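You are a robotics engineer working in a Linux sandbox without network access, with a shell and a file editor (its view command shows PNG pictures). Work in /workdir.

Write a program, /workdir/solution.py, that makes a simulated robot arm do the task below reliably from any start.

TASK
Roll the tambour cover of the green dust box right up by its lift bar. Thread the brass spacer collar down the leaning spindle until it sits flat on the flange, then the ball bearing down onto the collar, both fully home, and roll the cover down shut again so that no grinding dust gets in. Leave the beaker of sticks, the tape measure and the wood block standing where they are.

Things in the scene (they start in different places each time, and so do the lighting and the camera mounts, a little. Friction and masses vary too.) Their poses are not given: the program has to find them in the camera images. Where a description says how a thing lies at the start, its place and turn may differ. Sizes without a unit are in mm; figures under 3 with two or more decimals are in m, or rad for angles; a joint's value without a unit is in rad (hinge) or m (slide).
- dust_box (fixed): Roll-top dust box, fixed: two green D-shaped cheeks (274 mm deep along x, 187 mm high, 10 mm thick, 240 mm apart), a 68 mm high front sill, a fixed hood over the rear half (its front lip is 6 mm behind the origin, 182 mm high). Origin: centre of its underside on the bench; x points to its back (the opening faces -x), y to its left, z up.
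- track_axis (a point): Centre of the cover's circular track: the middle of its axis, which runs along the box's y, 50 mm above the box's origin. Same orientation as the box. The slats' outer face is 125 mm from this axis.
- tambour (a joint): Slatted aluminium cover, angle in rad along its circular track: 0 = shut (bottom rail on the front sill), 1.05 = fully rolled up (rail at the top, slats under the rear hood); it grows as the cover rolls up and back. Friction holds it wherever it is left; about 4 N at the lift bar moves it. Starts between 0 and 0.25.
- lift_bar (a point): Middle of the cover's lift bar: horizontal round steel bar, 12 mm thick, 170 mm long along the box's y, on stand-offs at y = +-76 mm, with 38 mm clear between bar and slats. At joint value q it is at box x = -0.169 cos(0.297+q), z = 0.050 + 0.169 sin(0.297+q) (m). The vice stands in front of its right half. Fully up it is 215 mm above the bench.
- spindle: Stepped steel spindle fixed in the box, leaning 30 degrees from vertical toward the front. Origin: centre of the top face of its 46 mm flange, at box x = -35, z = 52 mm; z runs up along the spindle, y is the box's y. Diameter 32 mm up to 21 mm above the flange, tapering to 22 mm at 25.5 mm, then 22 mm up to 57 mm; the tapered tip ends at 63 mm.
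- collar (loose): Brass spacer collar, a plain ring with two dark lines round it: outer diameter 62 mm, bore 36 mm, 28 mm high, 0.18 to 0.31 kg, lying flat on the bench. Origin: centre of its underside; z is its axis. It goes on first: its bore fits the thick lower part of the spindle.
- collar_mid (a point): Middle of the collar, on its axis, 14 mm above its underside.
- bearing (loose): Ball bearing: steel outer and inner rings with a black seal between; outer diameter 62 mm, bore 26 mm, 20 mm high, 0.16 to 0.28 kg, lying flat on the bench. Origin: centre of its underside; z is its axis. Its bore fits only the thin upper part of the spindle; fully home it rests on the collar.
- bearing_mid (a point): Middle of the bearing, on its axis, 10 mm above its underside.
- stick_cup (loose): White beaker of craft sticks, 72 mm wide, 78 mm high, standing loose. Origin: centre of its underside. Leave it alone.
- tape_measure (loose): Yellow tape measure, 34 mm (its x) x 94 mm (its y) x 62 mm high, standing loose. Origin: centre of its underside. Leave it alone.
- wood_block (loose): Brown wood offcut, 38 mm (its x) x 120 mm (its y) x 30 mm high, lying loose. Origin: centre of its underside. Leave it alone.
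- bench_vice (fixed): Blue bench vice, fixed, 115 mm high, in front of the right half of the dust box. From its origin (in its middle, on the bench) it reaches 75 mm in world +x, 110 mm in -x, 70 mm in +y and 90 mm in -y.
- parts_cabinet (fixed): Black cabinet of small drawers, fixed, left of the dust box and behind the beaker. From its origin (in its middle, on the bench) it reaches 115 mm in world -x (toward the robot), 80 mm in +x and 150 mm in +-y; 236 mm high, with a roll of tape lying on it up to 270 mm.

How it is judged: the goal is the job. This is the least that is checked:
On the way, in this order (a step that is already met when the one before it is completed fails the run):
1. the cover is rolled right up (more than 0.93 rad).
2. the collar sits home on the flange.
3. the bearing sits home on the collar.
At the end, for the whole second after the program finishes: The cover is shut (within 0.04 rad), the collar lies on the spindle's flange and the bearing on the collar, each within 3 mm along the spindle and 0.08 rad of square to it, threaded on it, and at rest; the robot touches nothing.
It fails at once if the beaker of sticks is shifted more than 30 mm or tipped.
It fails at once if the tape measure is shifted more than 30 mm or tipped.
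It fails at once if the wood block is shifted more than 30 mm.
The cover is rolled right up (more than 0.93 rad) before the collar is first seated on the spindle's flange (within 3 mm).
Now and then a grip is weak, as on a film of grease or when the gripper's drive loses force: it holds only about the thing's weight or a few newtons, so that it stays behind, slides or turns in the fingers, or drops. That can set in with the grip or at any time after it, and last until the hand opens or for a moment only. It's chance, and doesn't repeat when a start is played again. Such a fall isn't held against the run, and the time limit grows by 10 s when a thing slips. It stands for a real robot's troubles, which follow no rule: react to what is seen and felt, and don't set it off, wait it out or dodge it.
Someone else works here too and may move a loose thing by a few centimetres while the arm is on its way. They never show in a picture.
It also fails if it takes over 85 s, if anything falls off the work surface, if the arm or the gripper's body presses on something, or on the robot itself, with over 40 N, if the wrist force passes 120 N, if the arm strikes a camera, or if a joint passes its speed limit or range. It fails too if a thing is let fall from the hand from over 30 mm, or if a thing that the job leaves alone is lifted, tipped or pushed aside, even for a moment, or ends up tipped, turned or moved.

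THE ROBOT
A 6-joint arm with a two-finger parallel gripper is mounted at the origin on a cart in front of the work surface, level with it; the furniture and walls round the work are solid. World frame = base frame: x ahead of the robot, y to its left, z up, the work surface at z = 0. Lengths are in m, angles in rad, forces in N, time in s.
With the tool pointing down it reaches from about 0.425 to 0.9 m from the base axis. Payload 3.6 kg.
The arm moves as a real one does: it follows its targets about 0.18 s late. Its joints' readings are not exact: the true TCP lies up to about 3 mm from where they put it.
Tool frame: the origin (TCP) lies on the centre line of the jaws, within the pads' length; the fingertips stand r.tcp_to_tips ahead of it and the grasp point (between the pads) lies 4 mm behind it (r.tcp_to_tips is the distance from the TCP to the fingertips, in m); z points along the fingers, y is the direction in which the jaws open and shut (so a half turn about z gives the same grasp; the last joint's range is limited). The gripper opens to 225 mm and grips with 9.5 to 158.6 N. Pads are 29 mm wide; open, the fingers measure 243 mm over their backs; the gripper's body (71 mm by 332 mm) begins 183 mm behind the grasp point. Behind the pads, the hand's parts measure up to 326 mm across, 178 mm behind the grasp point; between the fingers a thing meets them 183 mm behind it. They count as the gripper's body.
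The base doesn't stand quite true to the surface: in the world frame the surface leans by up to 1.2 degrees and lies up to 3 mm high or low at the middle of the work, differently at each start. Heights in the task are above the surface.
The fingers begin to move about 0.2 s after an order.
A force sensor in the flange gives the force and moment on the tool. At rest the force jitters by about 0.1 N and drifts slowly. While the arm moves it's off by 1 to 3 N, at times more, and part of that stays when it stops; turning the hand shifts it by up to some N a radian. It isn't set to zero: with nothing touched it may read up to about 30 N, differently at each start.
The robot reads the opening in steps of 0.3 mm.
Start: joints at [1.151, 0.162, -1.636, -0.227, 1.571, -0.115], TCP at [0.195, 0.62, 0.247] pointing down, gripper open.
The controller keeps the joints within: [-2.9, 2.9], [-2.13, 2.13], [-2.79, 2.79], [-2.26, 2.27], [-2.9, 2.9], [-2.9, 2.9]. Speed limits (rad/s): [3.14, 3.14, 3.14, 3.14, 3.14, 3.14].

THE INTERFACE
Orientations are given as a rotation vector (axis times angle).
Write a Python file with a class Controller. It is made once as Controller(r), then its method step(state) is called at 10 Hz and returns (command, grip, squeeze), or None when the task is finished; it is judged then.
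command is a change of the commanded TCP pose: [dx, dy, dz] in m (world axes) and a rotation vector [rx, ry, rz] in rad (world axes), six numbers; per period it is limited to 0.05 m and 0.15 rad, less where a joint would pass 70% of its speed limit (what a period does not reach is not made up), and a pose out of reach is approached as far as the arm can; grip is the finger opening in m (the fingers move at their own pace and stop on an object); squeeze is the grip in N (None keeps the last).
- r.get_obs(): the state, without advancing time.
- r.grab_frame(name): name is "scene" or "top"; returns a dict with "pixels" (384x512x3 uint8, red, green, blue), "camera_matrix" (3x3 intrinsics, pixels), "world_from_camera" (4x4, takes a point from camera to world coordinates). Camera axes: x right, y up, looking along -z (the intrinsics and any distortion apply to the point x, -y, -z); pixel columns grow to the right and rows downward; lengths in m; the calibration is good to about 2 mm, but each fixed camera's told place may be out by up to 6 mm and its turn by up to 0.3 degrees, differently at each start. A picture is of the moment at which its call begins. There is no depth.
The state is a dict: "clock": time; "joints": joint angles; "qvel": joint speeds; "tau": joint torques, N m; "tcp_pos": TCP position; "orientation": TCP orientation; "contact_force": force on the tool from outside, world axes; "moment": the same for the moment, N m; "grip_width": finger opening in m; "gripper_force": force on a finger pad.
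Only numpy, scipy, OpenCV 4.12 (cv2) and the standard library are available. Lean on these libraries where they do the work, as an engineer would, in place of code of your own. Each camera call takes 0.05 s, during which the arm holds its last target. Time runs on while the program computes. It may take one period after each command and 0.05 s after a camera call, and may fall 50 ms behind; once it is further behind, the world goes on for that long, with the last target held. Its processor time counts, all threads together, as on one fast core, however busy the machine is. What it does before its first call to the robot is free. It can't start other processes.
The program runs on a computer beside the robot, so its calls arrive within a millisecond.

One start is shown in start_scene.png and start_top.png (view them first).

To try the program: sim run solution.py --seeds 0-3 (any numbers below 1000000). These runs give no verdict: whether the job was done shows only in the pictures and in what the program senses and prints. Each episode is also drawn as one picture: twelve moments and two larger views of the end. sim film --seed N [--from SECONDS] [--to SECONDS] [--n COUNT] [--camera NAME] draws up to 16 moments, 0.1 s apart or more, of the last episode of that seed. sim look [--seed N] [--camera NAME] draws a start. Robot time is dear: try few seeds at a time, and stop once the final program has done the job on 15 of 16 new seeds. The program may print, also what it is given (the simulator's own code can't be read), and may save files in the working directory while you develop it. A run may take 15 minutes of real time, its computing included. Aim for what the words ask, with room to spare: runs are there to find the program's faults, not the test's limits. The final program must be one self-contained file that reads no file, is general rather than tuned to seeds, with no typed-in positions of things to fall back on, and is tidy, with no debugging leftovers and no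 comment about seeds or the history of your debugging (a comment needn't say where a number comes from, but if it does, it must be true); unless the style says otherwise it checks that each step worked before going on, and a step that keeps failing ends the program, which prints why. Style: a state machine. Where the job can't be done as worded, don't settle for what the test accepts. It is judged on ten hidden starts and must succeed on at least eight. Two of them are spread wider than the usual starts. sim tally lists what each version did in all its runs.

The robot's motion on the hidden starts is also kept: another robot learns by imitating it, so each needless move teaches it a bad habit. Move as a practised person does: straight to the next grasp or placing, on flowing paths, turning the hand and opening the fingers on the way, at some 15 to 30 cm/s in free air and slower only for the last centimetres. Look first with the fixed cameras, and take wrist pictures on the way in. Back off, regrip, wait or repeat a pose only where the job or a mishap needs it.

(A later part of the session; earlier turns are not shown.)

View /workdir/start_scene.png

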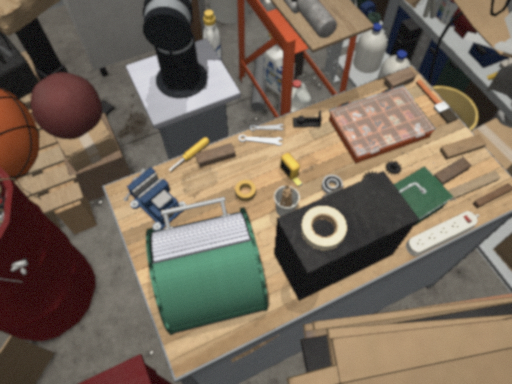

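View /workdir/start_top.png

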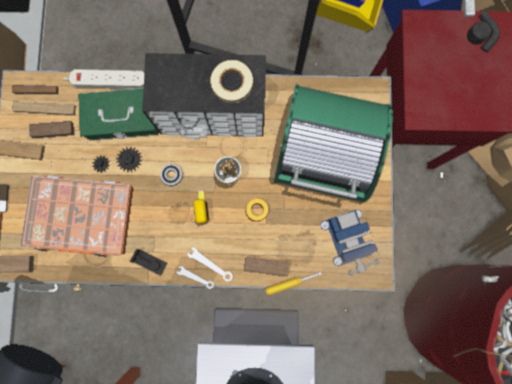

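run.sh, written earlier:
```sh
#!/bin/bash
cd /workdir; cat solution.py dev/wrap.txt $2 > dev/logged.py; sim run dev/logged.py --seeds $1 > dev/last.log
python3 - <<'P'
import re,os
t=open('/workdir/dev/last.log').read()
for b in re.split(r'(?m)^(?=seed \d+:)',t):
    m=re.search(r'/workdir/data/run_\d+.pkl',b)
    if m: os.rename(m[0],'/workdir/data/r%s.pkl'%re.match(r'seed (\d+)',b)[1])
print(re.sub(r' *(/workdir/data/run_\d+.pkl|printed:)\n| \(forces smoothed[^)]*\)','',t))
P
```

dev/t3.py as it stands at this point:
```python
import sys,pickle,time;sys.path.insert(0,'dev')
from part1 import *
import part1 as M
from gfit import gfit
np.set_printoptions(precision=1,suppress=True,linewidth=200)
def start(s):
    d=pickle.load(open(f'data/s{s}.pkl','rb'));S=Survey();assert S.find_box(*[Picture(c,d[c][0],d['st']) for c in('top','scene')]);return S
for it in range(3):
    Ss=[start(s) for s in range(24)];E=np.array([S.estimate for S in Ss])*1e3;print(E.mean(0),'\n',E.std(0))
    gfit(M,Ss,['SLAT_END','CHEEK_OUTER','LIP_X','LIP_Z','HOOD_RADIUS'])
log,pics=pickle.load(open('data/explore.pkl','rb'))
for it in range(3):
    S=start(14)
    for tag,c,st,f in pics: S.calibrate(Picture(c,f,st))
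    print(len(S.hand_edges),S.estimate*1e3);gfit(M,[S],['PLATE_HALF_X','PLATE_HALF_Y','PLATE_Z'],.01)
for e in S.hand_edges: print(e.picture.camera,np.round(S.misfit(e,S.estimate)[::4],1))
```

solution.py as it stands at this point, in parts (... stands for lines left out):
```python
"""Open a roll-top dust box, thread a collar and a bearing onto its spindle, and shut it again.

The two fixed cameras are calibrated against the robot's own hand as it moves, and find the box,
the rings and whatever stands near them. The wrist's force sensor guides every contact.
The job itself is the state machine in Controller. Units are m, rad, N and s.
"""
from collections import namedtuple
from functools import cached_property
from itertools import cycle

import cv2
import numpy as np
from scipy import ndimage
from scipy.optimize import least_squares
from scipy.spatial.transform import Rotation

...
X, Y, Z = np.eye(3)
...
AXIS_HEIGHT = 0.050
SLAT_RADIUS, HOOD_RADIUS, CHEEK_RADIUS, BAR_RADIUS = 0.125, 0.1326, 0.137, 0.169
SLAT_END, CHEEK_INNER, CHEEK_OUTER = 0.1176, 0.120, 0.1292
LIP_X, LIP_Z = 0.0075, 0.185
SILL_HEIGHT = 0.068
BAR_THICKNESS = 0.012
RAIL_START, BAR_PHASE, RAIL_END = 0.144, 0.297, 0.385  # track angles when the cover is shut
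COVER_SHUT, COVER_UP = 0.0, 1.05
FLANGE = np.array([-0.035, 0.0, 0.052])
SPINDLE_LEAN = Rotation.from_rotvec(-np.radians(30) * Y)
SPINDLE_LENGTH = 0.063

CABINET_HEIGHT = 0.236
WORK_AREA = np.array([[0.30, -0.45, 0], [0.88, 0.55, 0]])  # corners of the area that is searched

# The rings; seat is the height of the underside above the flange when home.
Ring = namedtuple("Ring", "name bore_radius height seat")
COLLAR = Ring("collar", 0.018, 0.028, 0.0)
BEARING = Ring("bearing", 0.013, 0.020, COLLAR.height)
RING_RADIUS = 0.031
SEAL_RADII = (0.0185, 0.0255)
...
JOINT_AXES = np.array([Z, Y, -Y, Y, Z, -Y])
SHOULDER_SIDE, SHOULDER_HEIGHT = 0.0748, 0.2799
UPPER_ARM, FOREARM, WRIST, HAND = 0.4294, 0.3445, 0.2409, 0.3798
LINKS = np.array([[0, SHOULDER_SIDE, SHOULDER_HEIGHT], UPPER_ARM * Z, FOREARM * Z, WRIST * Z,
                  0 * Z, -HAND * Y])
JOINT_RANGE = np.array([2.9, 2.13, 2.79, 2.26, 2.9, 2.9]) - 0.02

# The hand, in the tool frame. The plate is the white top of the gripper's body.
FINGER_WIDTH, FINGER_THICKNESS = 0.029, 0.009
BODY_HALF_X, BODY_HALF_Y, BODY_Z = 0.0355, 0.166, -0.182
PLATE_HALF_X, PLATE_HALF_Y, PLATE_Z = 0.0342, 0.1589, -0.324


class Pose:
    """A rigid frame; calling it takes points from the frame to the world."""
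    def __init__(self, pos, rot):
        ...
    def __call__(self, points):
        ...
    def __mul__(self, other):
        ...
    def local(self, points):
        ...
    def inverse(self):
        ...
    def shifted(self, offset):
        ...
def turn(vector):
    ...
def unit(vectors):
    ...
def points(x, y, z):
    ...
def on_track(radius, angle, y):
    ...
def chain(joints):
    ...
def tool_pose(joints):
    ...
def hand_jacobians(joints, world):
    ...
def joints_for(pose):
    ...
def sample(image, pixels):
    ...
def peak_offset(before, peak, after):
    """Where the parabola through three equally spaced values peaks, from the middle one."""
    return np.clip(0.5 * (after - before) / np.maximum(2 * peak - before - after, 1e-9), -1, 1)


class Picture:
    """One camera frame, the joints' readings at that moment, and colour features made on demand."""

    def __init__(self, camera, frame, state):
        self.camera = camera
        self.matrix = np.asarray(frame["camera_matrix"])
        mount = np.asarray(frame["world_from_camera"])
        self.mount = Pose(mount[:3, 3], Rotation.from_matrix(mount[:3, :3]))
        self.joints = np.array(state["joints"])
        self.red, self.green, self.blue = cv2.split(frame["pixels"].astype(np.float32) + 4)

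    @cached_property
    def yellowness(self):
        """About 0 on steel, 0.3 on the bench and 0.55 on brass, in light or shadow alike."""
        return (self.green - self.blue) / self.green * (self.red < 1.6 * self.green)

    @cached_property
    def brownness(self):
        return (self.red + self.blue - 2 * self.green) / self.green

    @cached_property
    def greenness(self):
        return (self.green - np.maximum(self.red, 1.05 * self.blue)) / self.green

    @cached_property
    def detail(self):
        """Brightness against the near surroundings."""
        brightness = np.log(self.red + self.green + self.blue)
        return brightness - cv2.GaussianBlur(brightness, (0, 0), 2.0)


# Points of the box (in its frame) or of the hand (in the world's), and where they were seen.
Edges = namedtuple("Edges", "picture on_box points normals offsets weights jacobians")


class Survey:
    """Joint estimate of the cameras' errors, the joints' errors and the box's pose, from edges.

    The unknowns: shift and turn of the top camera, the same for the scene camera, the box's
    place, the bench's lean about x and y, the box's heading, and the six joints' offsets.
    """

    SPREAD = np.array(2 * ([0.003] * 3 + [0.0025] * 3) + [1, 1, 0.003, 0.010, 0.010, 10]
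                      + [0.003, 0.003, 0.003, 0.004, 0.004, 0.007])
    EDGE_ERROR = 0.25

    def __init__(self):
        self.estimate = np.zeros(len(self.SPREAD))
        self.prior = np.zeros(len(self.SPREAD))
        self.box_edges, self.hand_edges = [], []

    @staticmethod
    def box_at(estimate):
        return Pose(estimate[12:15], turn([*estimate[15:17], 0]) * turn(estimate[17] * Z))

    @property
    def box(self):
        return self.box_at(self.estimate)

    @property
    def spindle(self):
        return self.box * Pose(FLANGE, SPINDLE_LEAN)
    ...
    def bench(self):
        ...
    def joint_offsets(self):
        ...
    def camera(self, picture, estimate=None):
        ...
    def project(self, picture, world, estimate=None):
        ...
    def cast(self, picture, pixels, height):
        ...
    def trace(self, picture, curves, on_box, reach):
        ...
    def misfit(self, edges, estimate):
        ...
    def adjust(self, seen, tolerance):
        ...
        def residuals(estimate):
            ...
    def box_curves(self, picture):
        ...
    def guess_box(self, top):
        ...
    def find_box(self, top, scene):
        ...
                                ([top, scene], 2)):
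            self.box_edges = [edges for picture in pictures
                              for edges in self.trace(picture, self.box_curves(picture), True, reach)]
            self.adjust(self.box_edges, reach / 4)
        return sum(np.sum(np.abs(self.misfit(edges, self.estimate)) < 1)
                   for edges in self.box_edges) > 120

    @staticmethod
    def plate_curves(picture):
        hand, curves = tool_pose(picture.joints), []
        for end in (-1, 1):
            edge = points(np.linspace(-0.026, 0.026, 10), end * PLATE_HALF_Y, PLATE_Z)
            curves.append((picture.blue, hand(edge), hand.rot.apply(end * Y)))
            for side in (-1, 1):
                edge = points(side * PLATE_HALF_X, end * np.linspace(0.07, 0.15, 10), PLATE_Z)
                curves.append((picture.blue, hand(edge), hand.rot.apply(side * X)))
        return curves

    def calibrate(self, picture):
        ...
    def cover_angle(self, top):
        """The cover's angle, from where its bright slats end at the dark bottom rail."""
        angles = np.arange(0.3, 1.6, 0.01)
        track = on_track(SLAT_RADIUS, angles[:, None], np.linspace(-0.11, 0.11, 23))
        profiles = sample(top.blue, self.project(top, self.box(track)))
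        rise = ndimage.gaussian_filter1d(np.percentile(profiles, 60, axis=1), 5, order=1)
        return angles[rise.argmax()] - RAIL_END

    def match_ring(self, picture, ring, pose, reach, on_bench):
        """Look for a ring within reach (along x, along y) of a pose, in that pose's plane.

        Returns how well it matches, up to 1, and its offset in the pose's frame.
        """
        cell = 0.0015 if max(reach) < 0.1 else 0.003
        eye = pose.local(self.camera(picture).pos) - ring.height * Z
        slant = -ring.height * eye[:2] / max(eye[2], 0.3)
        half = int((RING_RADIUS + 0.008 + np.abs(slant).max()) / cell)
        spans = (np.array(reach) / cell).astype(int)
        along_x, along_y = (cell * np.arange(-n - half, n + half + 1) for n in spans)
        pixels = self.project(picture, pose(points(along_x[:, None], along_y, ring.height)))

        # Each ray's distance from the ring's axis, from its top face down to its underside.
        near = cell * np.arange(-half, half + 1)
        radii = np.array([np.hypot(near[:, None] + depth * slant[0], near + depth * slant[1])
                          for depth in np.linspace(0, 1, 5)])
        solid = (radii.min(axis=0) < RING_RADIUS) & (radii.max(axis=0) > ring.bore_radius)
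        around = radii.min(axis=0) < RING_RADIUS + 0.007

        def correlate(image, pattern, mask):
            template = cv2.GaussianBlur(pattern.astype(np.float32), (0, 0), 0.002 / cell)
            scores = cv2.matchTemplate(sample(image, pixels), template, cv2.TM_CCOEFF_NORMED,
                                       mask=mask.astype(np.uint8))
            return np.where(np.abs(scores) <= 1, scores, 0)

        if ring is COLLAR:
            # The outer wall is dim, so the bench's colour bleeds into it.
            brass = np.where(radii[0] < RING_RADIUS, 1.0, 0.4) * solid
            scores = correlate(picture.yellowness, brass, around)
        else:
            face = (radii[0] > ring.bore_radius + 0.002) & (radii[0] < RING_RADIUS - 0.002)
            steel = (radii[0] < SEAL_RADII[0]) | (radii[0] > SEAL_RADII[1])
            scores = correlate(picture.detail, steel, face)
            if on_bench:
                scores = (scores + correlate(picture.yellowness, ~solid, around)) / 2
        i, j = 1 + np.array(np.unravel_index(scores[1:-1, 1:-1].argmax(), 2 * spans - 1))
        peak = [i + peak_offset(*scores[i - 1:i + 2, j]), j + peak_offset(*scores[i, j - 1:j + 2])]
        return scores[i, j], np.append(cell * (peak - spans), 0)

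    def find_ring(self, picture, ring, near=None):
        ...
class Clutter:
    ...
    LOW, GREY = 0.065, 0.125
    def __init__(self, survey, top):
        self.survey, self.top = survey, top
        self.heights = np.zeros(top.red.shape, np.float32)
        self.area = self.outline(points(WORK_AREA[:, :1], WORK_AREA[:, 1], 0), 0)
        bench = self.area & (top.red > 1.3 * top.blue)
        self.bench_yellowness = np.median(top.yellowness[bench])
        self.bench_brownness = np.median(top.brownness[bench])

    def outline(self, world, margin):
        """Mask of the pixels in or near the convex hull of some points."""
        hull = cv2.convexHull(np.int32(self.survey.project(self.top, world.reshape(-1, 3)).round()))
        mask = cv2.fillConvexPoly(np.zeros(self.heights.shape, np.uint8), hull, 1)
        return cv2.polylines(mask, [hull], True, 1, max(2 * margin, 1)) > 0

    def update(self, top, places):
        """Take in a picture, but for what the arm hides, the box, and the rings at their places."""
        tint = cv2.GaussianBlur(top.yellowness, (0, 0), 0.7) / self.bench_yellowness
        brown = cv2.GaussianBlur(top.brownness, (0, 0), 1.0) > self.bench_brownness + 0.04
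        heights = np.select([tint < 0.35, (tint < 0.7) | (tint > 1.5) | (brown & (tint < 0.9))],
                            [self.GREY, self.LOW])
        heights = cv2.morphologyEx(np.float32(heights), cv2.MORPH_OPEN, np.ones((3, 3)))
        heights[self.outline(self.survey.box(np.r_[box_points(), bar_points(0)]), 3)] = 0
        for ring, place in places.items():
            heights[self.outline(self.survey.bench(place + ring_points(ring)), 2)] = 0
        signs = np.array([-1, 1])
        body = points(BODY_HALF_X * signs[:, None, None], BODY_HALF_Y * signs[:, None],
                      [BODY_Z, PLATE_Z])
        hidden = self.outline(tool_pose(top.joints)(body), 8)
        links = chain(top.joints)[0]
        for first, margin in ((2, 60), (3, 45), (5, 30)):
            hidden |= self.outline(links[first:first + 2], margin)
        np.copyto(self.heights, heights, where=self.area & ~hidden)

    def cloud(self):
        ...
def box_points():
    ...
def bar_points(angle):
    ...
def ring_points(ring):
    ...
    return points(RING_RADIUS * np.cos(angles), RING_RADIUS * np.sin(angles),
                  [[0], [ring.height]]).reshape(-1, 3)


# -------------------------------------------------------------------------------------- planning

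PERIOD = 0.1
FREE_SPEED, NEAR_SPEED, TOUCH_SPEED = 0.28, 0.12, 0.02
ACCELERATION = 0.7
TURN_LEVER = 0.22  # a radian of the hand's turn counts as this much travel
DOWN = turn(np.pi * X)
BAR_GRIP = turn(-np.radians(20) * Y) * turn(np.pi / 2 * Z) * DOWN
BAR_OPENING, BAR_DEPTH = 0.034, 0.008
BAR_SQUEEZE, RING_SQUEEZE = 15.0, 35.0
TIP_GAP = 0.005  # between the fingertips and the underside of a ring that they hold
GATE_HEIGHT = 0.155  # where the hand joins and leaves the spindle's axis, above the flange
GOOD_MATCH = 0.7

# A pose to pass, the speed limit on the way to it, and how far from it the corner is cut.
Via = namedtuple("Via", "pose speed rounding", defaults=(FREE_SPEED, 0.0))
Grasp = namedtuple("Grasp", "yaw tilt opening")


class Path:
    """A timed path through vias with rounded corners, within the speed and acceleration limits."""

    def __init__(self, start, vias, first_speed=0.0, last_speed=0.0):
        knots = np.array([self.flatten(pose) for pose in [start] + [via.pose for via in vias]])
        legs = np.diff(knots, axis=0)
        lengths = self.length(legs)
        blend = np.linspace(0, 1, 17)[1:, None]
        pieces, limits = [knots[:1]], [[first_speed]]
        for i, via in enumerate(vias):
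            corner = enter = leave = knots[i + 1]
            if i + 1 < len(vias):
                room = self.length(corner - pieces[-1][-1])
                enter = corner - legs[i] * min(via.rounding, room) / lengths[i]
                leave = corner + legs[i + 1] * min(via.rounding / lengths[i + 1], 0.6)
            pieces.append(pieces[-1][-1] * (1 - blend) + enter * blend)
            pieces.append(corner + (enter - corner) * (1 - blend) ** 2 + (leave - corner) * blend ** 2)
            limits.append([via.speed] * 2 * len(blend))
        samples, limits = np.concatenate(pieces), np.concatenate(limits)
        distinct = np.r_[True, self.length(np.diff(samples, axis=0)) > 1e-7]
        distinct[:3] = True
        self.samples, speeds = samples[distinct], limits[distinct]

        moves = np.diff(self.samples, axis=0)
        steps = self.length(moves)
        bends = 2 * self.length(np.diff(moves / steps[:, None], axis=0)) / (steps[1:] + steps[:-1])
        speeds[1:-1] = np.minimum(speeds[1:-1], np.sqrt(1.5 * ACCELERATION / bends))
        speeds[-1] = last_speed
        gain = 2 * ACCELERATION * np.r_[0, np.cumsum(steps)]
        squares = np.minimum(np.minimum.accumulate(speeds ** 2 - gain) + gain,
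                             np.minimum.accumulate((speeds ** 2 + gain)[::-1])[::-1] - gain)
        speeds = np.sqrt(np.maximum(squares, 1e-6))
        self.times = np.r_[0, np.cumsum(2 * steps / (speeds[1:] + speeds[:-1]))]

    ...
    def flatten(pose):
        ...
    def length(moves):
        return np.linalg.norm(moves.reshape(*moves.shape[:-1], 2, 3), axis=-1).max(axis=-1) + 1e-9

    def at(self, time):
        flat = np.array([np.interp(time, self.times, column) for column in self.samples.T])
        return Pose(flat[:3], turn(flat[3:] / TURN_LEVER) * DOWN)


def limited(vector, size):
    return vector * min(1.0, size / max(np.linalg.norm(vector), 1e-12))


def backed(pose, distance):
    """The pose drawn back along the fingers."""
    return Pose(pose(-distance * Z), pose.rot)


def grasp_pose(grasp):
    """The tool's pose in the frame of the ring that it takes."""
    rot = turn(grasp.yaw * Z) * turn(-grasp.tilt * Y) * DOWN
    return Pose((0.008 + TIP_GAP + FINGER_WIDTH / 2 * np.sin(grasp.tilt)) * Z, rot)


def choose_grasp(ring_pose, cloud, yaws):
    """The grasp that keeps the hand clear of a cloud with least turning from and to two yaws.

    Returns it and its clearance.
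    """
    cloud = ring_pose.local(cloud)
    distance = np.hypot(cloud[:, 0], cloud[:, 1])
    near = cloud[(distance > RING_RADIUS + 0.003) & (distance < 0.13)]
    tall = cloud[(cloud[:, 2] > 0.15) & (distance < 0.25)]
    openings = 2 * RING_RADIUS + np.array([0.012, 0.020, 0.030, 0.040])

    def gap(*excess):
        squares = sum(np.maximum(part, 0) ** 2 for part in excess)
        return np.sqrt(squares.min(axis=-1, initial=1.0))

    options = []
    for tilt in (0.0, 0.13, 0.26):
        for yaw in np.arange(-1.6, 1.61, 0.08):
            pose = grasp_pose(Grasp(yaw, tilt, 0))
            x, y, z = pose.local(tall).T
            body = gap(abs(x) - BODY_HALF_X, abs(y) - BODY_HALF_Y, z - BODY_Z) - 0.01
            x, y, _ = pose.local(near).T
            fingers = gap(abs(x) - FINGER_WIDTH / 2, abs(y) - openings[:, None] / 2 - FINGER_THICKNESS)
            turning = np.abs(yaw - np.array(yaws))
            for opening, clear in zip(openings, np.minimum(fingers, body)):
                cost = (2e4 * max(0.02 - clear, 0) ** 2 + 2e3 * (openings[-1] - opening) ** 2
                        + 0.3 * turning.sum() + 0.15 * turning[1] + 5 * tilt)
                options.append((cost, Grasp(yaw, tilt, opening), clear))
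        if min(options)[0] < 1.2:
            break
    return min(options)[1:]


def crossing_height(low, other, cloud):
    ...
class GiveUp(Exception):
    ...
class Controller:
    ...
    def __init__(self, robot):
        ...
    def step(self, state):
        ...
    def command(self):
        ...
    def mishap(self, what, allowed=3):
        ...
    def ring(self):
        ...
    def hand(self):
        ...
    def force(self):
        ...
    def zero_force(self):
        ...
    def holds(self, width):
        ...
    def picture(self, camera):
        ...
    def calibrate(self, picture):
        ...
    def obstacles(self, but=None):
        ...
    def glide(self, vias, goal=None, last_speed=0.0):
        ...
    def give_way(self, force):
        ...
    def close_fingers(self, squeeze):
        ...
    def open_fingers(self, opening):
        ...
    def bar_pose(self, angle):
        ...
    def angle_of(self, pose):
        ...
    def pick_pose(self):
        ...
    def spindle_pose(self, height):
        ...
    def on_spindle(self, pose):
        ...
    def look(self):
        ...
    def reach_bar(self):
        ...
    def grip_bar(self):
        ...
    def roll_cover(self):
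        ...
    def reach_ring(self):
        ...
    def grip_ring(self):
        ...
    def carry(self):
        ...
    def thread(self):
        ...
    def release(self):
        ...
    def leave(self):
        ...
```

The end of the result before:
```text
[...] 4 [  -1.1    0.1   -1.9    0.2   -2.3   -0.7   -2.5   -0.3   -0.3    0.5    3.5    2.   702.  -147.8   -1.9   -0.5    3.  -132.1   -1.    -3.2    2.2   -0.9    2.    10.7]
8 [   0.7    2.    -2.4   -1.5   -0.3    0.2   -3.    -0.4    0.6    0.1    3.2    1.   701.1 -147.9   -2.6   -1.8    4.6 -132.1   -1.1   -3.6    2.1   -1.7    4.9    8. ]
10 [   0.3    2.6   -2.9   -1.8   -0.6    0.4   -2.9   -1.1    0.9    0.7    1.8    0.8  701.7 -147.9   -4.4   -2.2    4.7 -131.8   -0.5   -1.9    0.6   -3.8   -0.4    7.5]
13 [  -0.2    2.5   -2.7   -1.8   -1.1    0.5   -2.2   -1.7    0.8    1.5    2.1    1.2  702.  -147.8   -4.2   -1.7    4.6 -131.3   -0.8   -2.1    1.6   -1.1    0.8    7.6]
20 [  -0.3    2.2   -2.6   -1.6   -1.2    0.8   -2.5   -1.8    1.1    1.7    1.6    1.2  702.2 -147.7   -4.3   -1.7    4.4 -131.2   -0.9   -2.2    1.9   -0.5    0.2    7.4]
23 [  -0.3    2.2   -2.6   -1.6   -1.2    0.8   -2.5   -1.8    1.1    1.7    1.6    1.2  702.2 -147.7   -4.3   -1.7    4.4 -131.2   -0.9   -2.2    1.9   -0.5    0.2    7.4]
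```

```bash
cd /workdir; cat > dev/edit.py <<'E'
class Ed:
    def __enter__(s): s.s=open('/workdir/solution.py').read();return s
    def __exit__(s,t,*a):
        if t is None: open('/workdir/solution.py','w').write(s.s)
    def rep(s,a,b):
        assert s.s.count(a)==1,(s.s.count(a),a)
        s.s=s.s.replace(a,b)
    def span(s,a,z,b):
        assert s.s.count(a)==1,a
        i=s.s.index(a);j=len(s.s) if z is None else s.s.index(z,i);s.s=s.s[:i]+b+s.s[j:]
E
cat > dev/e1.py <<'E'
from edit import Ed
with Ed() as e:
    e.span('        angles = np.arange(0.3, 1.6, 0.01)','    def match_ring','''        angles = np.arange(0.3, 1.56, 0.01)
        strip = on_track(SLAT_RADIUS, angles[:, None], np.linspace(0.094, 0.112, 7))
        profile = sample(top.blue, self.project(top, self.box(strip))).mean(axis=1)
        rise = ndimage.gaussian_filter1d(np.sqrt(profile), 4, order=1, mode="nearest")
        return np.clip(angles[rise.argmax()] - RAIL_END, COVER_SHUT, COVER_UP)

    def outline(self, picture, world, margin):
        """Mask of the pixels in or near the convex hull of some points."""
        hull = cv2.convexHull(np.int32(self.project(picture, world.reshape(-1, 3)).round()))
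        mask = cv2.fillConvexPoly(np.zeros(picture.red.shape, np.uint8), hull, 1)
        return cv2.polylines(mask, [hull], True, 1, max(2 * margin, 1)) > 0

    def behind_gripper(self, picture, margin):
        signs = np.array([-1, 1])
        body = points(BODY_HALF_X * signs[:, None, None], BODY_HALF_Y * signs[:, None],
                      [BODY_Z, PLATE_Z])
        return self.outline(picture, tool_pose(picture.joints + self.joint_offsets)(body), margin)

''')
    e.rep('''RING_RADIUS + 0.007
''','''RING_RADIUS + 0.007
        shown = np.ones_like(solid)
        if not on_bench:
            middle = pixels[spans[0]:-spans[0], spans[1]:-spans[1]]
            shown = sample(np.float32(self.behind_gripper(picture, 1)), middle) == 0
            if shown[solid].mean() < 0.4:
                return 0.0, np.zeros(3)
''')
    e.rep('mask=mask.astype(np.uint8)','mask=np.uint8(mask & shown)')
    e.span('    def outline(self, world, margin)','    def update(','')
    e.rep('self.area = self.outline(points','self.area = survey.outline(top, points')
    e.span('        heights[self.outline(self.survey.box','        np.copyto','''        survey = self.survey
        heights[survey.outline(top, survey.box(np.r_[box_points(), bar_points(0)]), 3)] = 0
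        for ring, place in places.items():
            heights[survey.outline(top, survey.bench(place + ring_points(ring)), 2)] = 0
        hidden = survey.behind_gripper(top, 12)
        links = chain(top.joints)[0]
        for first, margin in ((2, 60), (3, 45), (5, 30)):
            hidden |= survey.outline(top, links[first:first + 2], margin)
''')
    e.rep('FREE_SPEED, NEAR_SPEED, TOUCH_SPEED = 0.28, 0.12, 0.02','FREE_SPEED, LIFT_SPEED, NEAR_SPEED, ROLL_SPEED, TOUCH_SPEED = 0.28, 0.20, 0.08, 0.10, 0.018')
    e.rep('GOOD_MATCH = 0.7','GOOD_MATCH, FAIR_MATCH = 0.75, 0.58')
    e.span('def choose_grasp',None,'''def reachable(pose):
    return np.all(np.abs(joints_for(pose)) < JOINT_RANGE)


def between(first, second, share):
    flat = Path.flatten(first) * (1 - share) + Path.flatten(second) * share
    return Path.unflatten(flat)


def clearance(pose, openings, cloud):
    """How near the hand comes to a cloud as it moves along its fingers to a pose, per opening."""
    def gap(*excess):
        squares = sum(np.maximum(part, 0) ** 2 for part in excess)
        return np.sqrt(squares.min(axis=-1, initial=1.0))

    local = pose.local(cloud)
    x, y, z = local[local[:, 2] < BODY_Z + 0.04].T
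    body = gap(abs(x) - BODY_HALF_X, abs(y) - BODY_HALF_Y, z - BODY_Z) - 0.005
    x, y, z = local[(abs(local[:, 0]) < 0.05) & (abs(local[:, 1]) < 0.1)].T
    backs = np.reshape(openings, (-1, 1)) / 2 + FINGER_THICKNESS
    return np.minimum(body, gap(abs(x) - FINGER_WIDTH / 2, abs(y) - backs, z - TIPS_Z - 0.01))


def choose_grasp(ring_pose, cloud, yaws, tilts):
    """The grasp that keeps the hand clear of a cloud with least turning from and to two yaws.

    Returns it and its clearance.
    """
    cloud = ring_pose.local(cloud)
    distance = np.hypot(cloud[:, 0], cloud[:, 1])
    cloud = cloud[distance < np.where(cloud[:, 2] > 0.15, 0.23, 0.11)]
    openings = 2 * RING_RADIUS + np.array([0.012, 0.020, 0.030, 0.040])
    options = []
    for tilt in tilts:
        for yaw in np.arange(-1.6, 1.61, 0.08):
            clearances = clearance(grasp_pose(yaw, tilt), openings, cloud)
            turning = np.abs(yaw - np.array(yaws)) @ [0.3, 0.45]
            for opening, clear in zip(openings, clearances):
                cost = (2e4 * max(0.022 - clear, 0) ** 2 + 1e3 * (openings[-1] - opening) ** 2
                        + turning + 6 * tilt)
                options.append((cost, Grasp(yaw, tilt, opening), clear))
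        if min(options)[2] > 0.015:
            break
    return min(options)[1:]


def arch(first, last, cloud):
    """Poses from over one pose to over another, like a string drawn taut over a cloud."""
    shares = np.linspace(0, 1, 17)
    line = first.pos + shares[:, None] * (last.pos - first.pos)
    near = np.hypot(line[:, :1] - cloud[:, 0], line[:, 1:2] - cloud[:, 1]) < 0.075
    heights = np.max(near * (cloud[:, 2] + 0.045), axis=1)
    heights = np.clip(heights, line[:, 2], max(first.pos[2], last.pos[2], 0.2))

    def peaks(i, j):
        excess = heights[i:j + 1] - np.linspace(heights[i], heights[j], j - i + 1)
        k = i + excess.argmax()
        return peaks(i, k) + [k] + peaks(k, j) if excess.max() > 0.012 else []

    return [between(first, last, shares[i]).shifted((heights[i] - line[i, 2]) * Z)
            for i in [0] + peaks(0, len(shares) - 1) + [-1]]


def free_vias(poses):
    return [Via(pose, FREE_SPEED, 0.06) for pose in poses]


# --------------------------------------------------------------------------------- state machine

class GiveUp(Exception):
    """A step has failed too often, or can't be done."""


class Controller:
    """The job as a state machine.

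    Each state is a method that yields once per control period and returns the next state:

        look -> reach_bar -> grip_bar -> roll_cover                      (up)
             -> reach_ring -> grip_ring -> carry -> thread -> release    (collar, then bearing)
             -> reach_bar -> grip_bar -> roll_cover -> leave             (down)

    A mishap leads to find_bar, find_ring, put_back or press_home, and from there back into
    the sequence.
    """

    def __init__(self, robot):
        self.robot = robot
        self.survey = Survey()
        self.clutter = None
        self.sensed = None
        self.activity = self.look()
        self.failures = Counter()

        self.target = None              # where the tool is to be, in truth
        self.sent = None                # the last pose commanded, as the joints' readings count it
        self.offsets = np.zeros(6)      # the joint offsets by which those two differ
        self.way_out = []               # vias by which the next move has to begin
        self.speed_limit = FREE_SPEED
        self.opening, self.squeeze = BAR_OPENING, BAR_SQUEEZE
        self.forces = deque(maxlen=3)
        self.force_zero = np.zeros(3)

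        self.cover = None               # its angle
        self.bar_y = 0.0                # where along the bar it is gripped
        self.rings = [COLLAR, BEARING]  # still to be fitted
        self.sightings = {}             # picture and pixel of each ring that lies on the bench
        self.grasp = None
        self.held = None                # the ring's pose in the tool frame

    def step(self, state):
        self.sensed = state
        self.forces.append(np.array(state["contact_force"]))
        if self.target is None:
            self.target = self.sent = self.hand
        while True:
            try:
                next(self.activity)
                return self.command(), self.opening, self.squeeze
            except StopIteration as transition:
                if transition.value is None:
                    print("Done: the collar and the bearing are home and the cover is shut.")
                    return None
                self.activity = transition.value()
            except GiveUp as reason:
                print(f"Stopped: {reason}.")
                return None

    def command(self):
        pose = tool_pose(np.clip(joints_for(self.target) - self.offsets, -JOINT_RANGE, JOINT_RANGE))
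        move = limited(pose.pos - self.sent.pos, 0.035)
        spin = limited((pose.rot * self.sent.rot.inv()).as_rotvec(), 0.14)
        self.sent = Pose(self.sent.pos + move, turn(spin) * self.sent.rot)
        return np.r_[move, spin]

    def mishap(self, what):
        self.failures[what] += 1
        if self.failures[what] > 3:
            raise GiveUp(f"{what}, {self.failures[what]} times")
        print(f"{self.sensed['clock']:.1f} s: {what}")

    # Sensing

    @property
    def ring(self):
        return self.rings[0]

    @property
    def hand(self):
        return tool_pose(self.sensed["joints"] + self.offsets)

    @property
    def force(self):
        return self.forces[-1] - self.force_zero

    def zero_force(self):
        self.force_zero = np.mean(self.forces, axis=0)

    @property
    def holds_bar(self):
        return abs(self.sensed["grip_width"] - BAR_THICKNESS) < 0.004

    @property
    def holds_ring(self):
        return abs(self.sensed["grip_width"] - 2 * RING_RADIUS) < 0.002

    @property
    def places(self):
        """Where the rings lie, in bench coordinates, by the cameras' latest calibration."""
        return {ring: self.survey.cast(picture, [pixel], ring.height)[0] * [1, 1, 0]
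                for ring, (picture, pixel) in self.sightings.items()}

    def note_place(self, ring, picture, place):
        top_face = self.survey.bench(place + ring.height * Z)
        self.sightings[ring] = picture, self.survey.project(picture, top_face)

    def picture(self, camera):
        state = self.robot.get_obs()
        return Picture(camera, self.robot.grab_frame(camera), state)

    def observe(self, camera):
        """Take a picture, and calibrate by it if it shows the hand in a new pose."""
        picture = self.picture(camera)
        if all(np.abs(edges.picture.joints - picture.joints).max() > 0.2
               for edges in self.survey.hand_edges if edges.picture.camera == camera):
            self.survey.calibrate(picture)
        return picture

    def watch_bench(self, picture):
        """Keep the next ring's place and the clutter up to date; True if the ring was seen."""
        known = self.places[self.ring]
        score, place = self.survey.find_ring(picture, self.ring, known)
        shift = np.linalg.norm(place - known)
        if ((score > 0.93 and picture.camera == "top") or (score > GOOD_MATCH and shift > 0.006)
                or (score > FAIR_MATCH and shift > 0.012)):
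            self.note_place(self.ring, picture, place)
        if picture.camera == "top":
            self.clutter.update(picture, self.places)
        return score > FAIR_MATCH

    def inspect_grip(self):
        """Measure where the ring sits between the pads; False if it isn't seen lying square."""
        top = self.observe("top")
        ring_pose = tool_pose(top.joints + self.survey.joint_offsets) * self.held
        score, offset = self.survey.match_ring(top, self.ring, ring_pose, (0.022, 0.006), False)
        if score > FAIR_MATCH:
            self.held = Pose(self.held(offset[0] * X), self.held.rot)
        return score > FAIR_MATCH

    def seen_on_spindle(self, top):
        seat = backed(self.survey.spindle, -self.ring.seat)
        return self.survey.match_ring(top, self.ring, seat, (0.02, 0.012), False)[0] > FAIR_MATCH

    def obstacles(self):
        """Points on everything that the hand has to keep clear of while it deals with a ring."""
        clouds = [self.clutter.cloud(), self.survey.box(np.r_[box_points(), bar_points(self.cover)])]
        for ring, place in self.places.items():
            if ring is self.ring:
                apart = (clouds[0] - self.survey.bench(place))[:, :2]
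                clouds[0] = clouds[0][np.linalg.norm(apart, axis=1) > RING_RADIUS + 0.005]
            else:
                clouds.append(self.survey.bench(place + ring_points(ring)))
        return np.concatenate(clouds)

    # Poses

    @property
    def departure(self):
        return self.way_out[-1].pose if self.way_out else self.target

    def bar_pose(self, angle):
        at_bar = Pose(on_track(BAR_RADIUS, BAR_PHASE + angle, self.bar_y), BAR_GRIP)
        return backed(self.survey.box * at_bar, -BAR_DEPTH)

    def angle_of(self, pose):
        """The cover's angle when the hand holds its bar at a pose."""
        x, _, z = self.survey.box.local(backed(pose, BAR_DEPTH).pos)
        return np.arctan2(z - AXIS_HEIGHT, -x) - BAR_PHASE

    def pick_pose(self):
        grasp = grasp_pose(self.grasp.yaw, self.grasp.tilt)
        return self.survey.bench * grasp.shifted(self.places[self.ring])

    def spindle_pose(self, height):
        """The tool's pose that holds the ring on the spindle's axis, a height above the flange."""
        return backed(self.survey.spindle, -height) * self.held.inverse()

    def on_spindle(self, pose):
        """The held ring's place in the spindle's frame, for a tool pose."""
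        return self.survey.spindle.local(pose(self.held.pos))

    def gate_pose(self, tilt=0.0):
        return backed(self.survey.spindle, -GATE_HEIGHT) * grasp_pose(0.0, tilt)

    # Moves

    def glide(self, vias, goal=None, last_speed=0.0):
        """Move through vias, yielding the time left. goal() may correct the end on the way."""
        path = Path(self.target, self.way_out + vias, last_speed)
        self.way_out, self.speed_limit = [], FREE_SPEED
        time, correction, error = 0.0, np.zeros(3), np.zeros(3)
        while time < path.times[-1] or np.linalg.norm(error) > 0.004:
            stride = np.linalg.norm(path.at(time + PERIOD).pos - path.at(time).pos)
            time += PERIOD / max(1.0, stride / (self.speed_limit * PERIOD))
            if goal:
                error = goal().pos - vias[-1].pose.pos - correction
                correction += limited(error, 0.004)
            self.offsets += limited(self.survey.joint_offsets - self.offsets, 0.003)
            self.target = path.at(time).shifted(correction)
            yield path.times[-1] - time

    def give_way(self, force, compliance=3e-5):
        """Yield a little to a force, by compliance metres per newton."""
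        self.target = self.target.shifted(limited(compliance * (force - limited(force, 1.5)), 0.001))

    def stop_pushing(self, direction):
        lead = direction @ (self.target.pos - self.hand.pos)
        self.target = self.target.shifted(-(lead + 0.0005) * direction)

    def close_fingers(self, squeeze):
        self.opening, self.squeeze = 0.0, squeeze
        widths = []
        while len(widths) < 5 or (widths[-2] - widths[-1] > 0.0007 and len(widths) < 20):
            self.give_way(self.force - limited(self.force, 5.0))
            yield
            widths.append(self.sensed["grip_width"])

    def open_fingers(self, opening):
        self.opening = opening
        for _ in range(20):
            yield
            if self.sensed["grip_width"] > opening - 0.008:
                return
        raise GiveUp("the fingers don't open")

    def feel_down(self, gripping):
        """Follow the spindle by touch until stopped. Returns the ring's height above its seat."""
        axis, seat = self.survey.spindle.rot.apply(Z), self.ring.seat
        catches = SPINDLE_TAPERS + [(-1.0, seat)] if gripping else [(-1.0, SPINDLE_LENGTH)]
        heights = []
        while len(heights) < 90 and (self.holds_ring or not gripping):
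            *aside, height = self.on_spindle(self.hand)
            heights.append(height)
            if height > SPINDLE_LENGTH + 0.003 and len(heights) < 5:
                self.zero_force()
            push = self.force @ axis
            stuck = len(heights) > 12 and heights[-12] - height < 0.001
            if (push > 8 and height < seat + SEAT_TOLERANCE) or stuck or height < seat - 0.006:
                break
            ahead = self.on_spindle(self.target)[2] - 0.006
            wary = any(ahead < top and height > bottom for bottom, top in catches)
            speed = (TOUCH_SPEED if wary else 0.05) * np.clip((12 - push) / 7, -1, 1)
            if len(heights) < 5 and np.hypot(*aside) > 0.004:
                speed = 0.0
            self.give_way(self.force - push * axis, 1e-4)
            self.target = self.target.shifted(-speed * PERIOD * axis)
            yield
        self.stop_pushing(-axis)
        return self.on_spindle(self.hand)[2] - seat

    def leave_spindle(self):
        """Have the next move begin by drawing back along the spindle."""
        height = self.on_spindle(self.target)[2]
        self.way_out = [Via(self.spindle_pose(height + 0.015), NEAR_SPEED),
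                        Via(self.spindle_pose(GATE_HEIGHT), FREE_SPEED, 0.05)]

    def ring_fitted(self):
        self.leave_spindle()
        del self.sightings[self.rings.pop(0)]
        return self.reach_ring if self.rings else self.reach_bar

    # States of the job

    def look(self):
        """Find the box, its cover, the rings and the clutter."""
        top, scene = self.picture("top"), self.picture("scene")
        if not self.survey.find_box(top, scene):
            self.mishap("the dust box was not found")
            yield
            return self.look
        self.cover = self.survey.cover_angle(top)
        for ring in self.rings:
            score, place = self.survey.find_ring(top, ring)
            if score < FAIR_MATCH:
                self.mishap(f"the {ring.name} was not found")
                yield
                return self.look
            self.note_place(ring, top, place)
        self.clutter = Clutter(self.survey, top)
        self.clutter.update(top, self.places)

        shut, along, cloud = self.bar_pose(COVER_SHUT), self.survey.box.rot.apply(Y), self.clutter.cloud()
        self.bar_y = max((0.0, 0.02, -0.02, 0.04, -0.04), key=lambda y: min(
            0.025, clearance(shut.shifted(y * along), BAR_OPENING, cloud)[0]))
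        return self.reach_bar

    def reach_bar(self):
        """Bring the open fingers round the lift bar; the first time, calibrate on the way."""
        grip = self.bar_pose(self.cover)
        above = backed(grip, 0.10 if self.cover < 0.5 else 0.06)
        vias = [Via(backed(grip, 0.025), LIFT_SPEED), Via(grip, NEAR_SPEED)]
        if np.linalg.norm(self.departure.pos - grip.pos) > 0.06:
            vias.insert(0, Via(above, FREE_SPEED, 0.07))
        calibrating = not self.survey.hand_edges
        for tick, left in enumerate(self.glide(vias, lambda: self.bar_pose(self.cover))):
            if left < 1.6:
                self.opening = BAR_OPENING
            if calibrating and 0.2 < left < 1.8 and tick % 4 == 0:
                self.observe("top")
            if left > 0.4:
                self.zero_force()
            elif np.linalg.norm(self.force) > 20:
                self.mishap("the fingers struck something at the lift bar")
                return self.find_bar
            yield
        return self.grip_bar

    def grip_bar(self):
        yield from self.close_fingers(BAR_SQUEEZE)
        if self.holds_bar:
            return self.roll_cover
        self.mishap("the fingers missed the lift bar")
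        return self.find_bar

    def roll_cover(self):
        """Take the bar round its track: up to the top, or down until the rail meets the sill."""
        goal, sense, overrun = (COVER_UP, 1, 0.0) if self.rings else (COVER_SHUT, -1, 0.007)
        box, angle, speed, rests = self.survey.box, self.angle_of(self.target), 0.0, 0
        while rests < 4 and self.sensed["grip_width"] > BAR_THICKNESS / 2:
            reached = self.angle_of(self.hand)
            outward = box.rot.apply(on_track(1, BAR_PHASE + reached, 0) - AXIS_HEIGHT * Z)
            onward = sense * np.cross(box.rot.apply(Y), outward)
            if -self.force @ onward > (10 if sense * (goal - reached) < 0.02 else 50):
                self.stop_pushing(onward)
                break
            left = max(sense * (goal - angle) * BAR_RADIUS + overrun, 0.0)
            rests += left < 1e-6
            speed = min(speed + 0.025, ROLL_SPEED, max(4 * (left - overrun), TOUCH_SPEED))
            before = self.bar_pose(angle)
            angle += sense * min(speed * PERIOD, left) / BAR_RADIUS
            self.target = self.target.shifted(self.bar_pose(angle).pos - before.pos)
            self.give_way(outward * (outward @ self.force))
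            yield
        if not self.holds_bar or sense * (goal - self.angle_of(self.hand)) > 0.025:
            self.mishap("the cover did not follow the hand to the end of its track")
            return self.find_bar
        self.cover = goal
        yield from self.open_fingers(BAR_OPENING)
        if not self.rings:
            return self.leave
        self.way_out = [Via(backed(self.target, 0.05), LIFT_SPEED, 0.025)]
        return self.reach_ring

    def reach_ring(self):
        """Bring the open fingers round the ring, watching in case it is moved."""
        ring, bench, start = self.ring, self.survey.bench, self.departure
        planned, cloud = self.places[ring], self.obstacles()
        yaws = [np.arctan2(*rot.apply(X)[1::-1]) for rot in (start.rot, self.survey.box.rot)]
        tilts = [0.0] + [tilt for tilt in (0.08, 0.16) if reachable(self.gate_pose(tilt))]
        self.grasp, room = choose_grasp(Pose(bench(planned), bench.rot), cloud, yaws, tilts)
        if room <= 0:
            raise GiveUp(f"there is no room for the fingers beside the {ring.name}")

        pick = self.pick_pose()
        above = backed(pick, np.clip(0.6 * (start.pos[2] - pick.pos[2]), 0.055, 0.09))
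        widest = max(self.opening, self.grasp.opening)
        if np.linalg.norm((above.pos - start.pos)[:2]) < 0.08 and all(
                clearance(between(start, above, share), widest, cloud) > min(room / 2, 0.008)
                for share in (0.25, 0.5, 0.75)):
            vias = [Via(above, LIFT_SPEED, 0.03)]
        else:
            *over, above = arch(start, backed(pick, 0.09), cloud)
            rise = over[0].pos[2] > start.pos[2] + 0.02
            vias = free_vias(over[0 if rise else 1:] + [backed(pick, above.pos[2] - pick.pos[2])])
        vias += [Via(backed(pick, 0.04), LIFT_SPEED), Via(pick, NEAR_SPEED)]

        seen_late = False
        for tick, left in enumerate(self.glide(vias, self.pick_pose)):
            distance = np.linalg.norm(self.hand.pos - pick.pos)
            if left < 2.0:
                self.opening = self.grasp.opening
            if tick == 4 and left > 1.2:
                self.watch_bench(self.observe("top"))
            elif 0.035 < distance < 0.27 and tick % 2 == 0:
                seen_late = self.watch_bench(self.observe("scene"))
            if np.linalg.norm(self.places[ring] - planned) > 0.01:
                self.mishap(f"the {ring.name} was moved")
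                self.target = between(self.target, self.hand, 0.3)
                return self.reach_ring
            # A ring that is out of sight may have been moved under a fingertip.
            if not seen_late and self.target.pos[2] - pick.pos[2] < ring.height + 0.008:
                self.speed_limit = 0.03
            if distance > 0.06:
                self.zero_force()
            elif self.force[2] > 10:
                self.mishap(f"a finger came down on something at the {ring.name}")
                self.stop_pushing(-Z)
                return self.find_ring
            yield
        return self.grip_ring

    def grip_ring(self):
        for _ in self.close_fingers(RING_SQUEEZE):
            if self.force[2] > 15 and self.hand.pos[2] > self.target.pos[2] + 0.005:
                self.mishap(f"a finger came down on something at the {self.ring.name}")
                self.stop_pushing(-Z)
                return self.find_ring
            yield
        if not self.holds_ring:
            self.mishap(f"the fingers missed the {self.ring.name}")
            return self.find_ring
        self.held = grasp_pose(0.0, self.grasp.tilt).inverse()
        return self.carry

    def carry(self):
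        """Take the ring over the clutter and onto the spindle's axis, just short of its tip."""
        entry = SPINDLE_LENGTH + 0.004
        gate = self.spindle_pose(GATE_HEIGHT)
        lift, *over, _ = arch(backed(self.target, 0.08), gate, self.obstacles())
        vias = [Via(backed(self.target, lift.pos[2] - self.target.pos[2]), LIFT_SPEED, 0.05),
                *free_vias(over), Via(gate, FREE_SPEED, 0.04), Via(self.spindle_pose(entry), 0.11)]
        for left in self.glide(vias, lambda: self.spindle_pose(entry), TOUCH_SPEED):
            if not self.holds_ring:
                self.mishap(f"the {self.ring.name} slipped from the fingers")
                return self.find_ring
            if 0.2 <= left < 0.2 + PERIOD:
                self.inspect_grip()
            yield
        return self.thread

    def thread(self):
        """Line the ring up with the spindle as it now sits in the fingers, and feel it home."""
        name = self.ring.name
        if not self.inspect_grip():
            self.mishap(f"the {name} is not square in the fingers")
            return self.put_back
        self.target = self.spindle_pose(SPINDLE_LENGTH + 0.004)
        short = yield from self.feel_down(gripping=True)
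        if not self.holds_ring:
            self.mishap(f"the {name} slipped from the fingers")
            return self.find_ring
        if abs(short) < SEAT_TOLERANCE:
            return self.release
        if short < 0.026 and self.ring.seat + short < SPINDLE_LENGTH - 0.012:
            self.mishap(f"the {name} was not felt to reach its seat")
            return self.press_home
        caught = f"the {name} caught on the spindle"
        self.mishap(caught)
        if self.failures[caught] % 2 == 0:
            return self.put_back
        yield from self.glide([Via(self.spindle_pose(SPINDLE_LENGTH + 0.012), 0.04)])
        return self.thread

    def release(self):
        yield from self.open_fingers(RELEASE_OPENING)
        if self.seen_on_spindle(self.observe("top")):
            return self.ring_fitted()
        self.mishap(f"the {self.ring.name} was not seen on its seat")
        return self.press_home

    def leave(self):
        yield from self.glide([Via(backed(self.target, 0.07), LIFT_SPEED)])
        yield

    # States that put a mishap right

    def find_bar(self):
        """Let go, draw back and see where the cover stands."""
        self.target = Pose(self.hand.pos, self.target.rot)
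        yield from self.open_fingers(BAR_OPENING)
        yield from self.glide([Via(backed(self.target, 0.04), LIFT_SPEED)])
        self.cover = self.survey.cover_angle(self.observe("top"))
        return self.reach_bar

    def find_ring(self):
        """Find where the ring has come to rest, moving the arm only if it hides it."""
        ring = self.ring
        *aside, height = self.survey.spindle.local(self.target.pos)
        in_box = np.hypot(*aside) < 0.04 and height < GATE_HEIGHT
        yield from self.open_fingers(RELEASE_OPENING if in_box else self.grasp.opening)
        gate = self.gate_pose()
        if in_box:
            self.way_out = [Via(gate, LIFT_SPEED, 0.04)]
        elif self.target.pos[2] < 0.06:
            yield from self.glide([Via(backed(self.target, 0.07 - self.target.pos[2]), LIFT_SPEED)])
        for view in (None, gate, Pose(gate.pos + [-0.1, 0.35, 0.0], DOWN)):
            if view:
                yield from self.glide(free_vias(arch(self.departure, view, self.obstacles())))
            before = np.full(3, np.inf)
            for attempt in range(6):
                picture = top = self.picture("top")
                if self.seen_on_spindle(top):
                    return self.press_home
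                score, place = self.survey.find_ring(top, ring)
                if score < GOOD_MATCH and not view:
                    picture = self.picture("scene")
                    score, place = self.survey.find_ring(picture, ring)
                if score > (FAIR_MATCH if view else GOOD_MATCH):
                    if np.linalg.norm(place - before) < 0.004:
                        self.note_place(ring, picture, place)
                        self.clutter.update(top, self.places)
                        return self.reach_ring
                    before = place
                elif attempt > 0:
                    break
                yield
                yield
        self.mishap(f"the {ring.name} was not found lying flat or on the spindle")
        return self.find_ring

    def put_back(self):
        """Set the ring down where it came from, to take it afresh."""
        self.leave_spindle()
        pick = self.pick_pose()
        over = arch(self.departure, backed(pick, 0.09), self.obstacles())[1:]
        vias = free_vias(over) + [Via(backed(pick, 0.035), LIFT_SPEED), Via(pick, 0.03)]
        for _ in self.glide(vias):
            if self.hand.pos[2] > pick.pos[2] + 0.045:
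                self.zero_force()
            if not self.holds_ring or self.force[2] > 25:
                self.stop_pushing(-Z)
                break
            yield
        return self.find_ring

    def press_home(self):
        """Push a ring that is on the spindle down with the fingertips, and so gauge its height."""
        yield from self.open_fingers(RELEASE_OPENING)
        self.held = Pose((TIPS_Z + self.ring.height) * Z, DOWN).inverse()
        self.way_out = []
        vias = [Via(self.spindle_pose(SPINDLE_LENGTH), LIFT_SPEED)]
        if np.hypot(*self.on_spindle(self.target)[:2]) > 0.03:
            vias = free_vias(arch(self.target, self.gate_pose(), self.obstacles())) + vias
        yield from self.glide(vias)
        self.opening = PRESS_OPENING
        for _ in range(5):
            yield
        self.zero_force()
        short = yield from self.feel_down(gripping=False)
        if abs(short) < SEAT_TOLERANCE:
            return self.ring_fitted()
        self.mishap(f"the {self.ring.name} could not be pressed home")
        yield from self.glide([Via(self.spindle_pose(SPINDLE_LENGTH + 0.02), NEAR_SPEED)])
        return self.find_ring
''')
    e.span('def grasp_pose(grasp)','def reachable','''def grasp_pose(yaw, tilt):
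    """The tool's pose in the frame of the ring that it takes."""
    rot = turn(yaw * Z) * turn(-tilt * Y) * DOWN
    return Pose((TIPS_Z + TIP_GAP + FINGER_WIDTH / 2 * np.sin(tilt)) * Z, rot)


''')
    e.rep("from collections import namedtuple","from collections import Counter, deque, namedtuple")
    e.rep("from itertools import cycle\n","")
    e.rep("FINGER_WIDTH, FINGER_THICKNESS = 0.029, 0.009","FINGER_WIDTH, FINGER_THICKNESS, TIPS_Z = 0.029, 0.009, 0.008")
    e.rep("SPINDLE_LENGTH = 0.063\n","SPINDLE_LENGTH = 0.063\nSPINDLE_TAPERS = [(0.021, 0.0255), (0.057, SPINDLE_LENGTH)]\n")
    e.rep("BAR_SQUEEZE, RING_SQUEEZE = 15.0, 35.0\n","BAR_SQUEEZE, RING_SQUEEZE = 15.0, 35.0\nRELEASE_OPENING, PRESS_OPENING = 0.080, 0.040\nSEAT_TOLERANCE = 0.004\n")
    e.rep("TIP_GAP = 0.005","TIP_GAP = 0.004")
    e.rep("vias, first_speed=0.0, last_speed=0.0","vias, last_speed")
    e.rep("[[first_speed]]","[[0.0]]")
    e.span("        flat = np.array([np.interp(time","\n\ndef limited",'''        return self.unflatten(np.array([np.interp(time, self.times, column)
                                        for column in self.samples.T]))
''')
    e.rep("    @staticmethod\n    def length",'''    @staticmethod
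    def unflatten(flat):
        return Pose(flat[:3], turn(flat[3:] / TURN_LEVER) * DOWN)

    @staticmethod
    def length''')
E
cd dev; python3 e1.py; cd ..; sed -i "s/st=s.robot.get_obs();f=s.robot.grab_frame(c)/st=s.robot.get_obs();w=_tm.time();f=s.robot.grab_frame(c);s._w=getattr(s,'_w',0)+_tm.time()-w/; s/;print(s._fn)/;print(s._fn);print('pics',len(s._pics),'wall %.0f of %.0f'%(s._w,_tm.time()-int(s._fn[18:-4])*1e-9))/" dev/wrap.txt
python3 - <<'E'
import pickle
from solution import *
q=[]
for s in range(24):
    d=pickle.load(open(f'data/s{s}.pkl','rb'));P=[Picture(c,d[c][0],d['st']) for c in('top','scene')];S=Survey();S.find_box(*P);q.append(S.cover_angle(P[0]))
print(np.round(q,2))
log,pics=pickle.load(open('data/r8.pkl','rb'));q=[]
for tag,c,st,f,est,n,held in pics:
    S.estimate=est
    if c=='top':q.append(S.cover_angle(Picture(c,f,st)))
print(np.round(q,2))
E
time dev/run.sh 8-11
```

```text
[0.19 0.07 0.14 0.01 0.15 0.01 0.23 0.07 0.2  0.18 0.12 0.02 0.07 0.01
 0.15 0.14 0.15 0.06 0.23 0.08 0.08 0.15 0.1  0.15]
[0.   0.2  0.2  0.2  0.33 0.2  0.2  1.02 1.02 1.02 1.02 0.68 0.   0.12
 1.02 0.84 0.84 0.83 0.83 0.84 0.84 0.84 0.84 0.84 0.84 0.84 0.83 0.83
 0.84 0.83 0.83 0.83 0.83 0.83 0.84 1.02 0.83 0.83 0.83 0.84 0.83 0.83
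 0.83 1.02 0.83 0.83 0.83 0.83 0.  ]
seed 8: ran (34.63 s, 0.08 s of it while the program computed)
  peaks: {'wrist_N': 71.26, 'joint_speed': 0.55}; upsets: ['collar was moved 16 mm at 9.1 s']
    9.2 s: the collar was moved
    Done: the collar and the bearing are home and the cover is shut.
    pics 33 wall 107 of 150
seed 9: ran (35.65 s, 0.05 s of it while the program computed)
  peaks: {'wrist_N': 69.84, 'joint_speed': 0.38}; upsets: ['collar was moved 22 mm at 9.4 s']
    9.4 s: the collar was moved
    Done: the collar and the bearing are home and the cover is shut.
    pics 28 wall 100 of 139
seed 10: ran (34.08 s, 0.08 s of it while the program computed)
  peaks: {'wrist_N': 65.09, 'joint_speed': 0.43}
    Done: the collar and the bearing are home and the cover is shut.
    pics 26 wall 29 of 75
seed 11: ran (34.54 s, 0.09 s of it while the program computed)
  peaks: {'wrist_N': 78.89, 'joint_speed': 0.62}
    Done: the collar and the bearing are home and the cover is shut.
    pics 31 wall 77 of 116
seed 8 drawn, picture: /workdir/pics/film_30_8.png
seed 9 drawn, picture: /workdir/pics/film_30_9.png
seed 10 drawn, picture: /workdir/pics/film_30_10.png
seed 11 drawn, picture: /workdir/pics/film_30_11.png
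4 run


real	2m49.919s
user	0m0.059s
sys	0m0.028s
```

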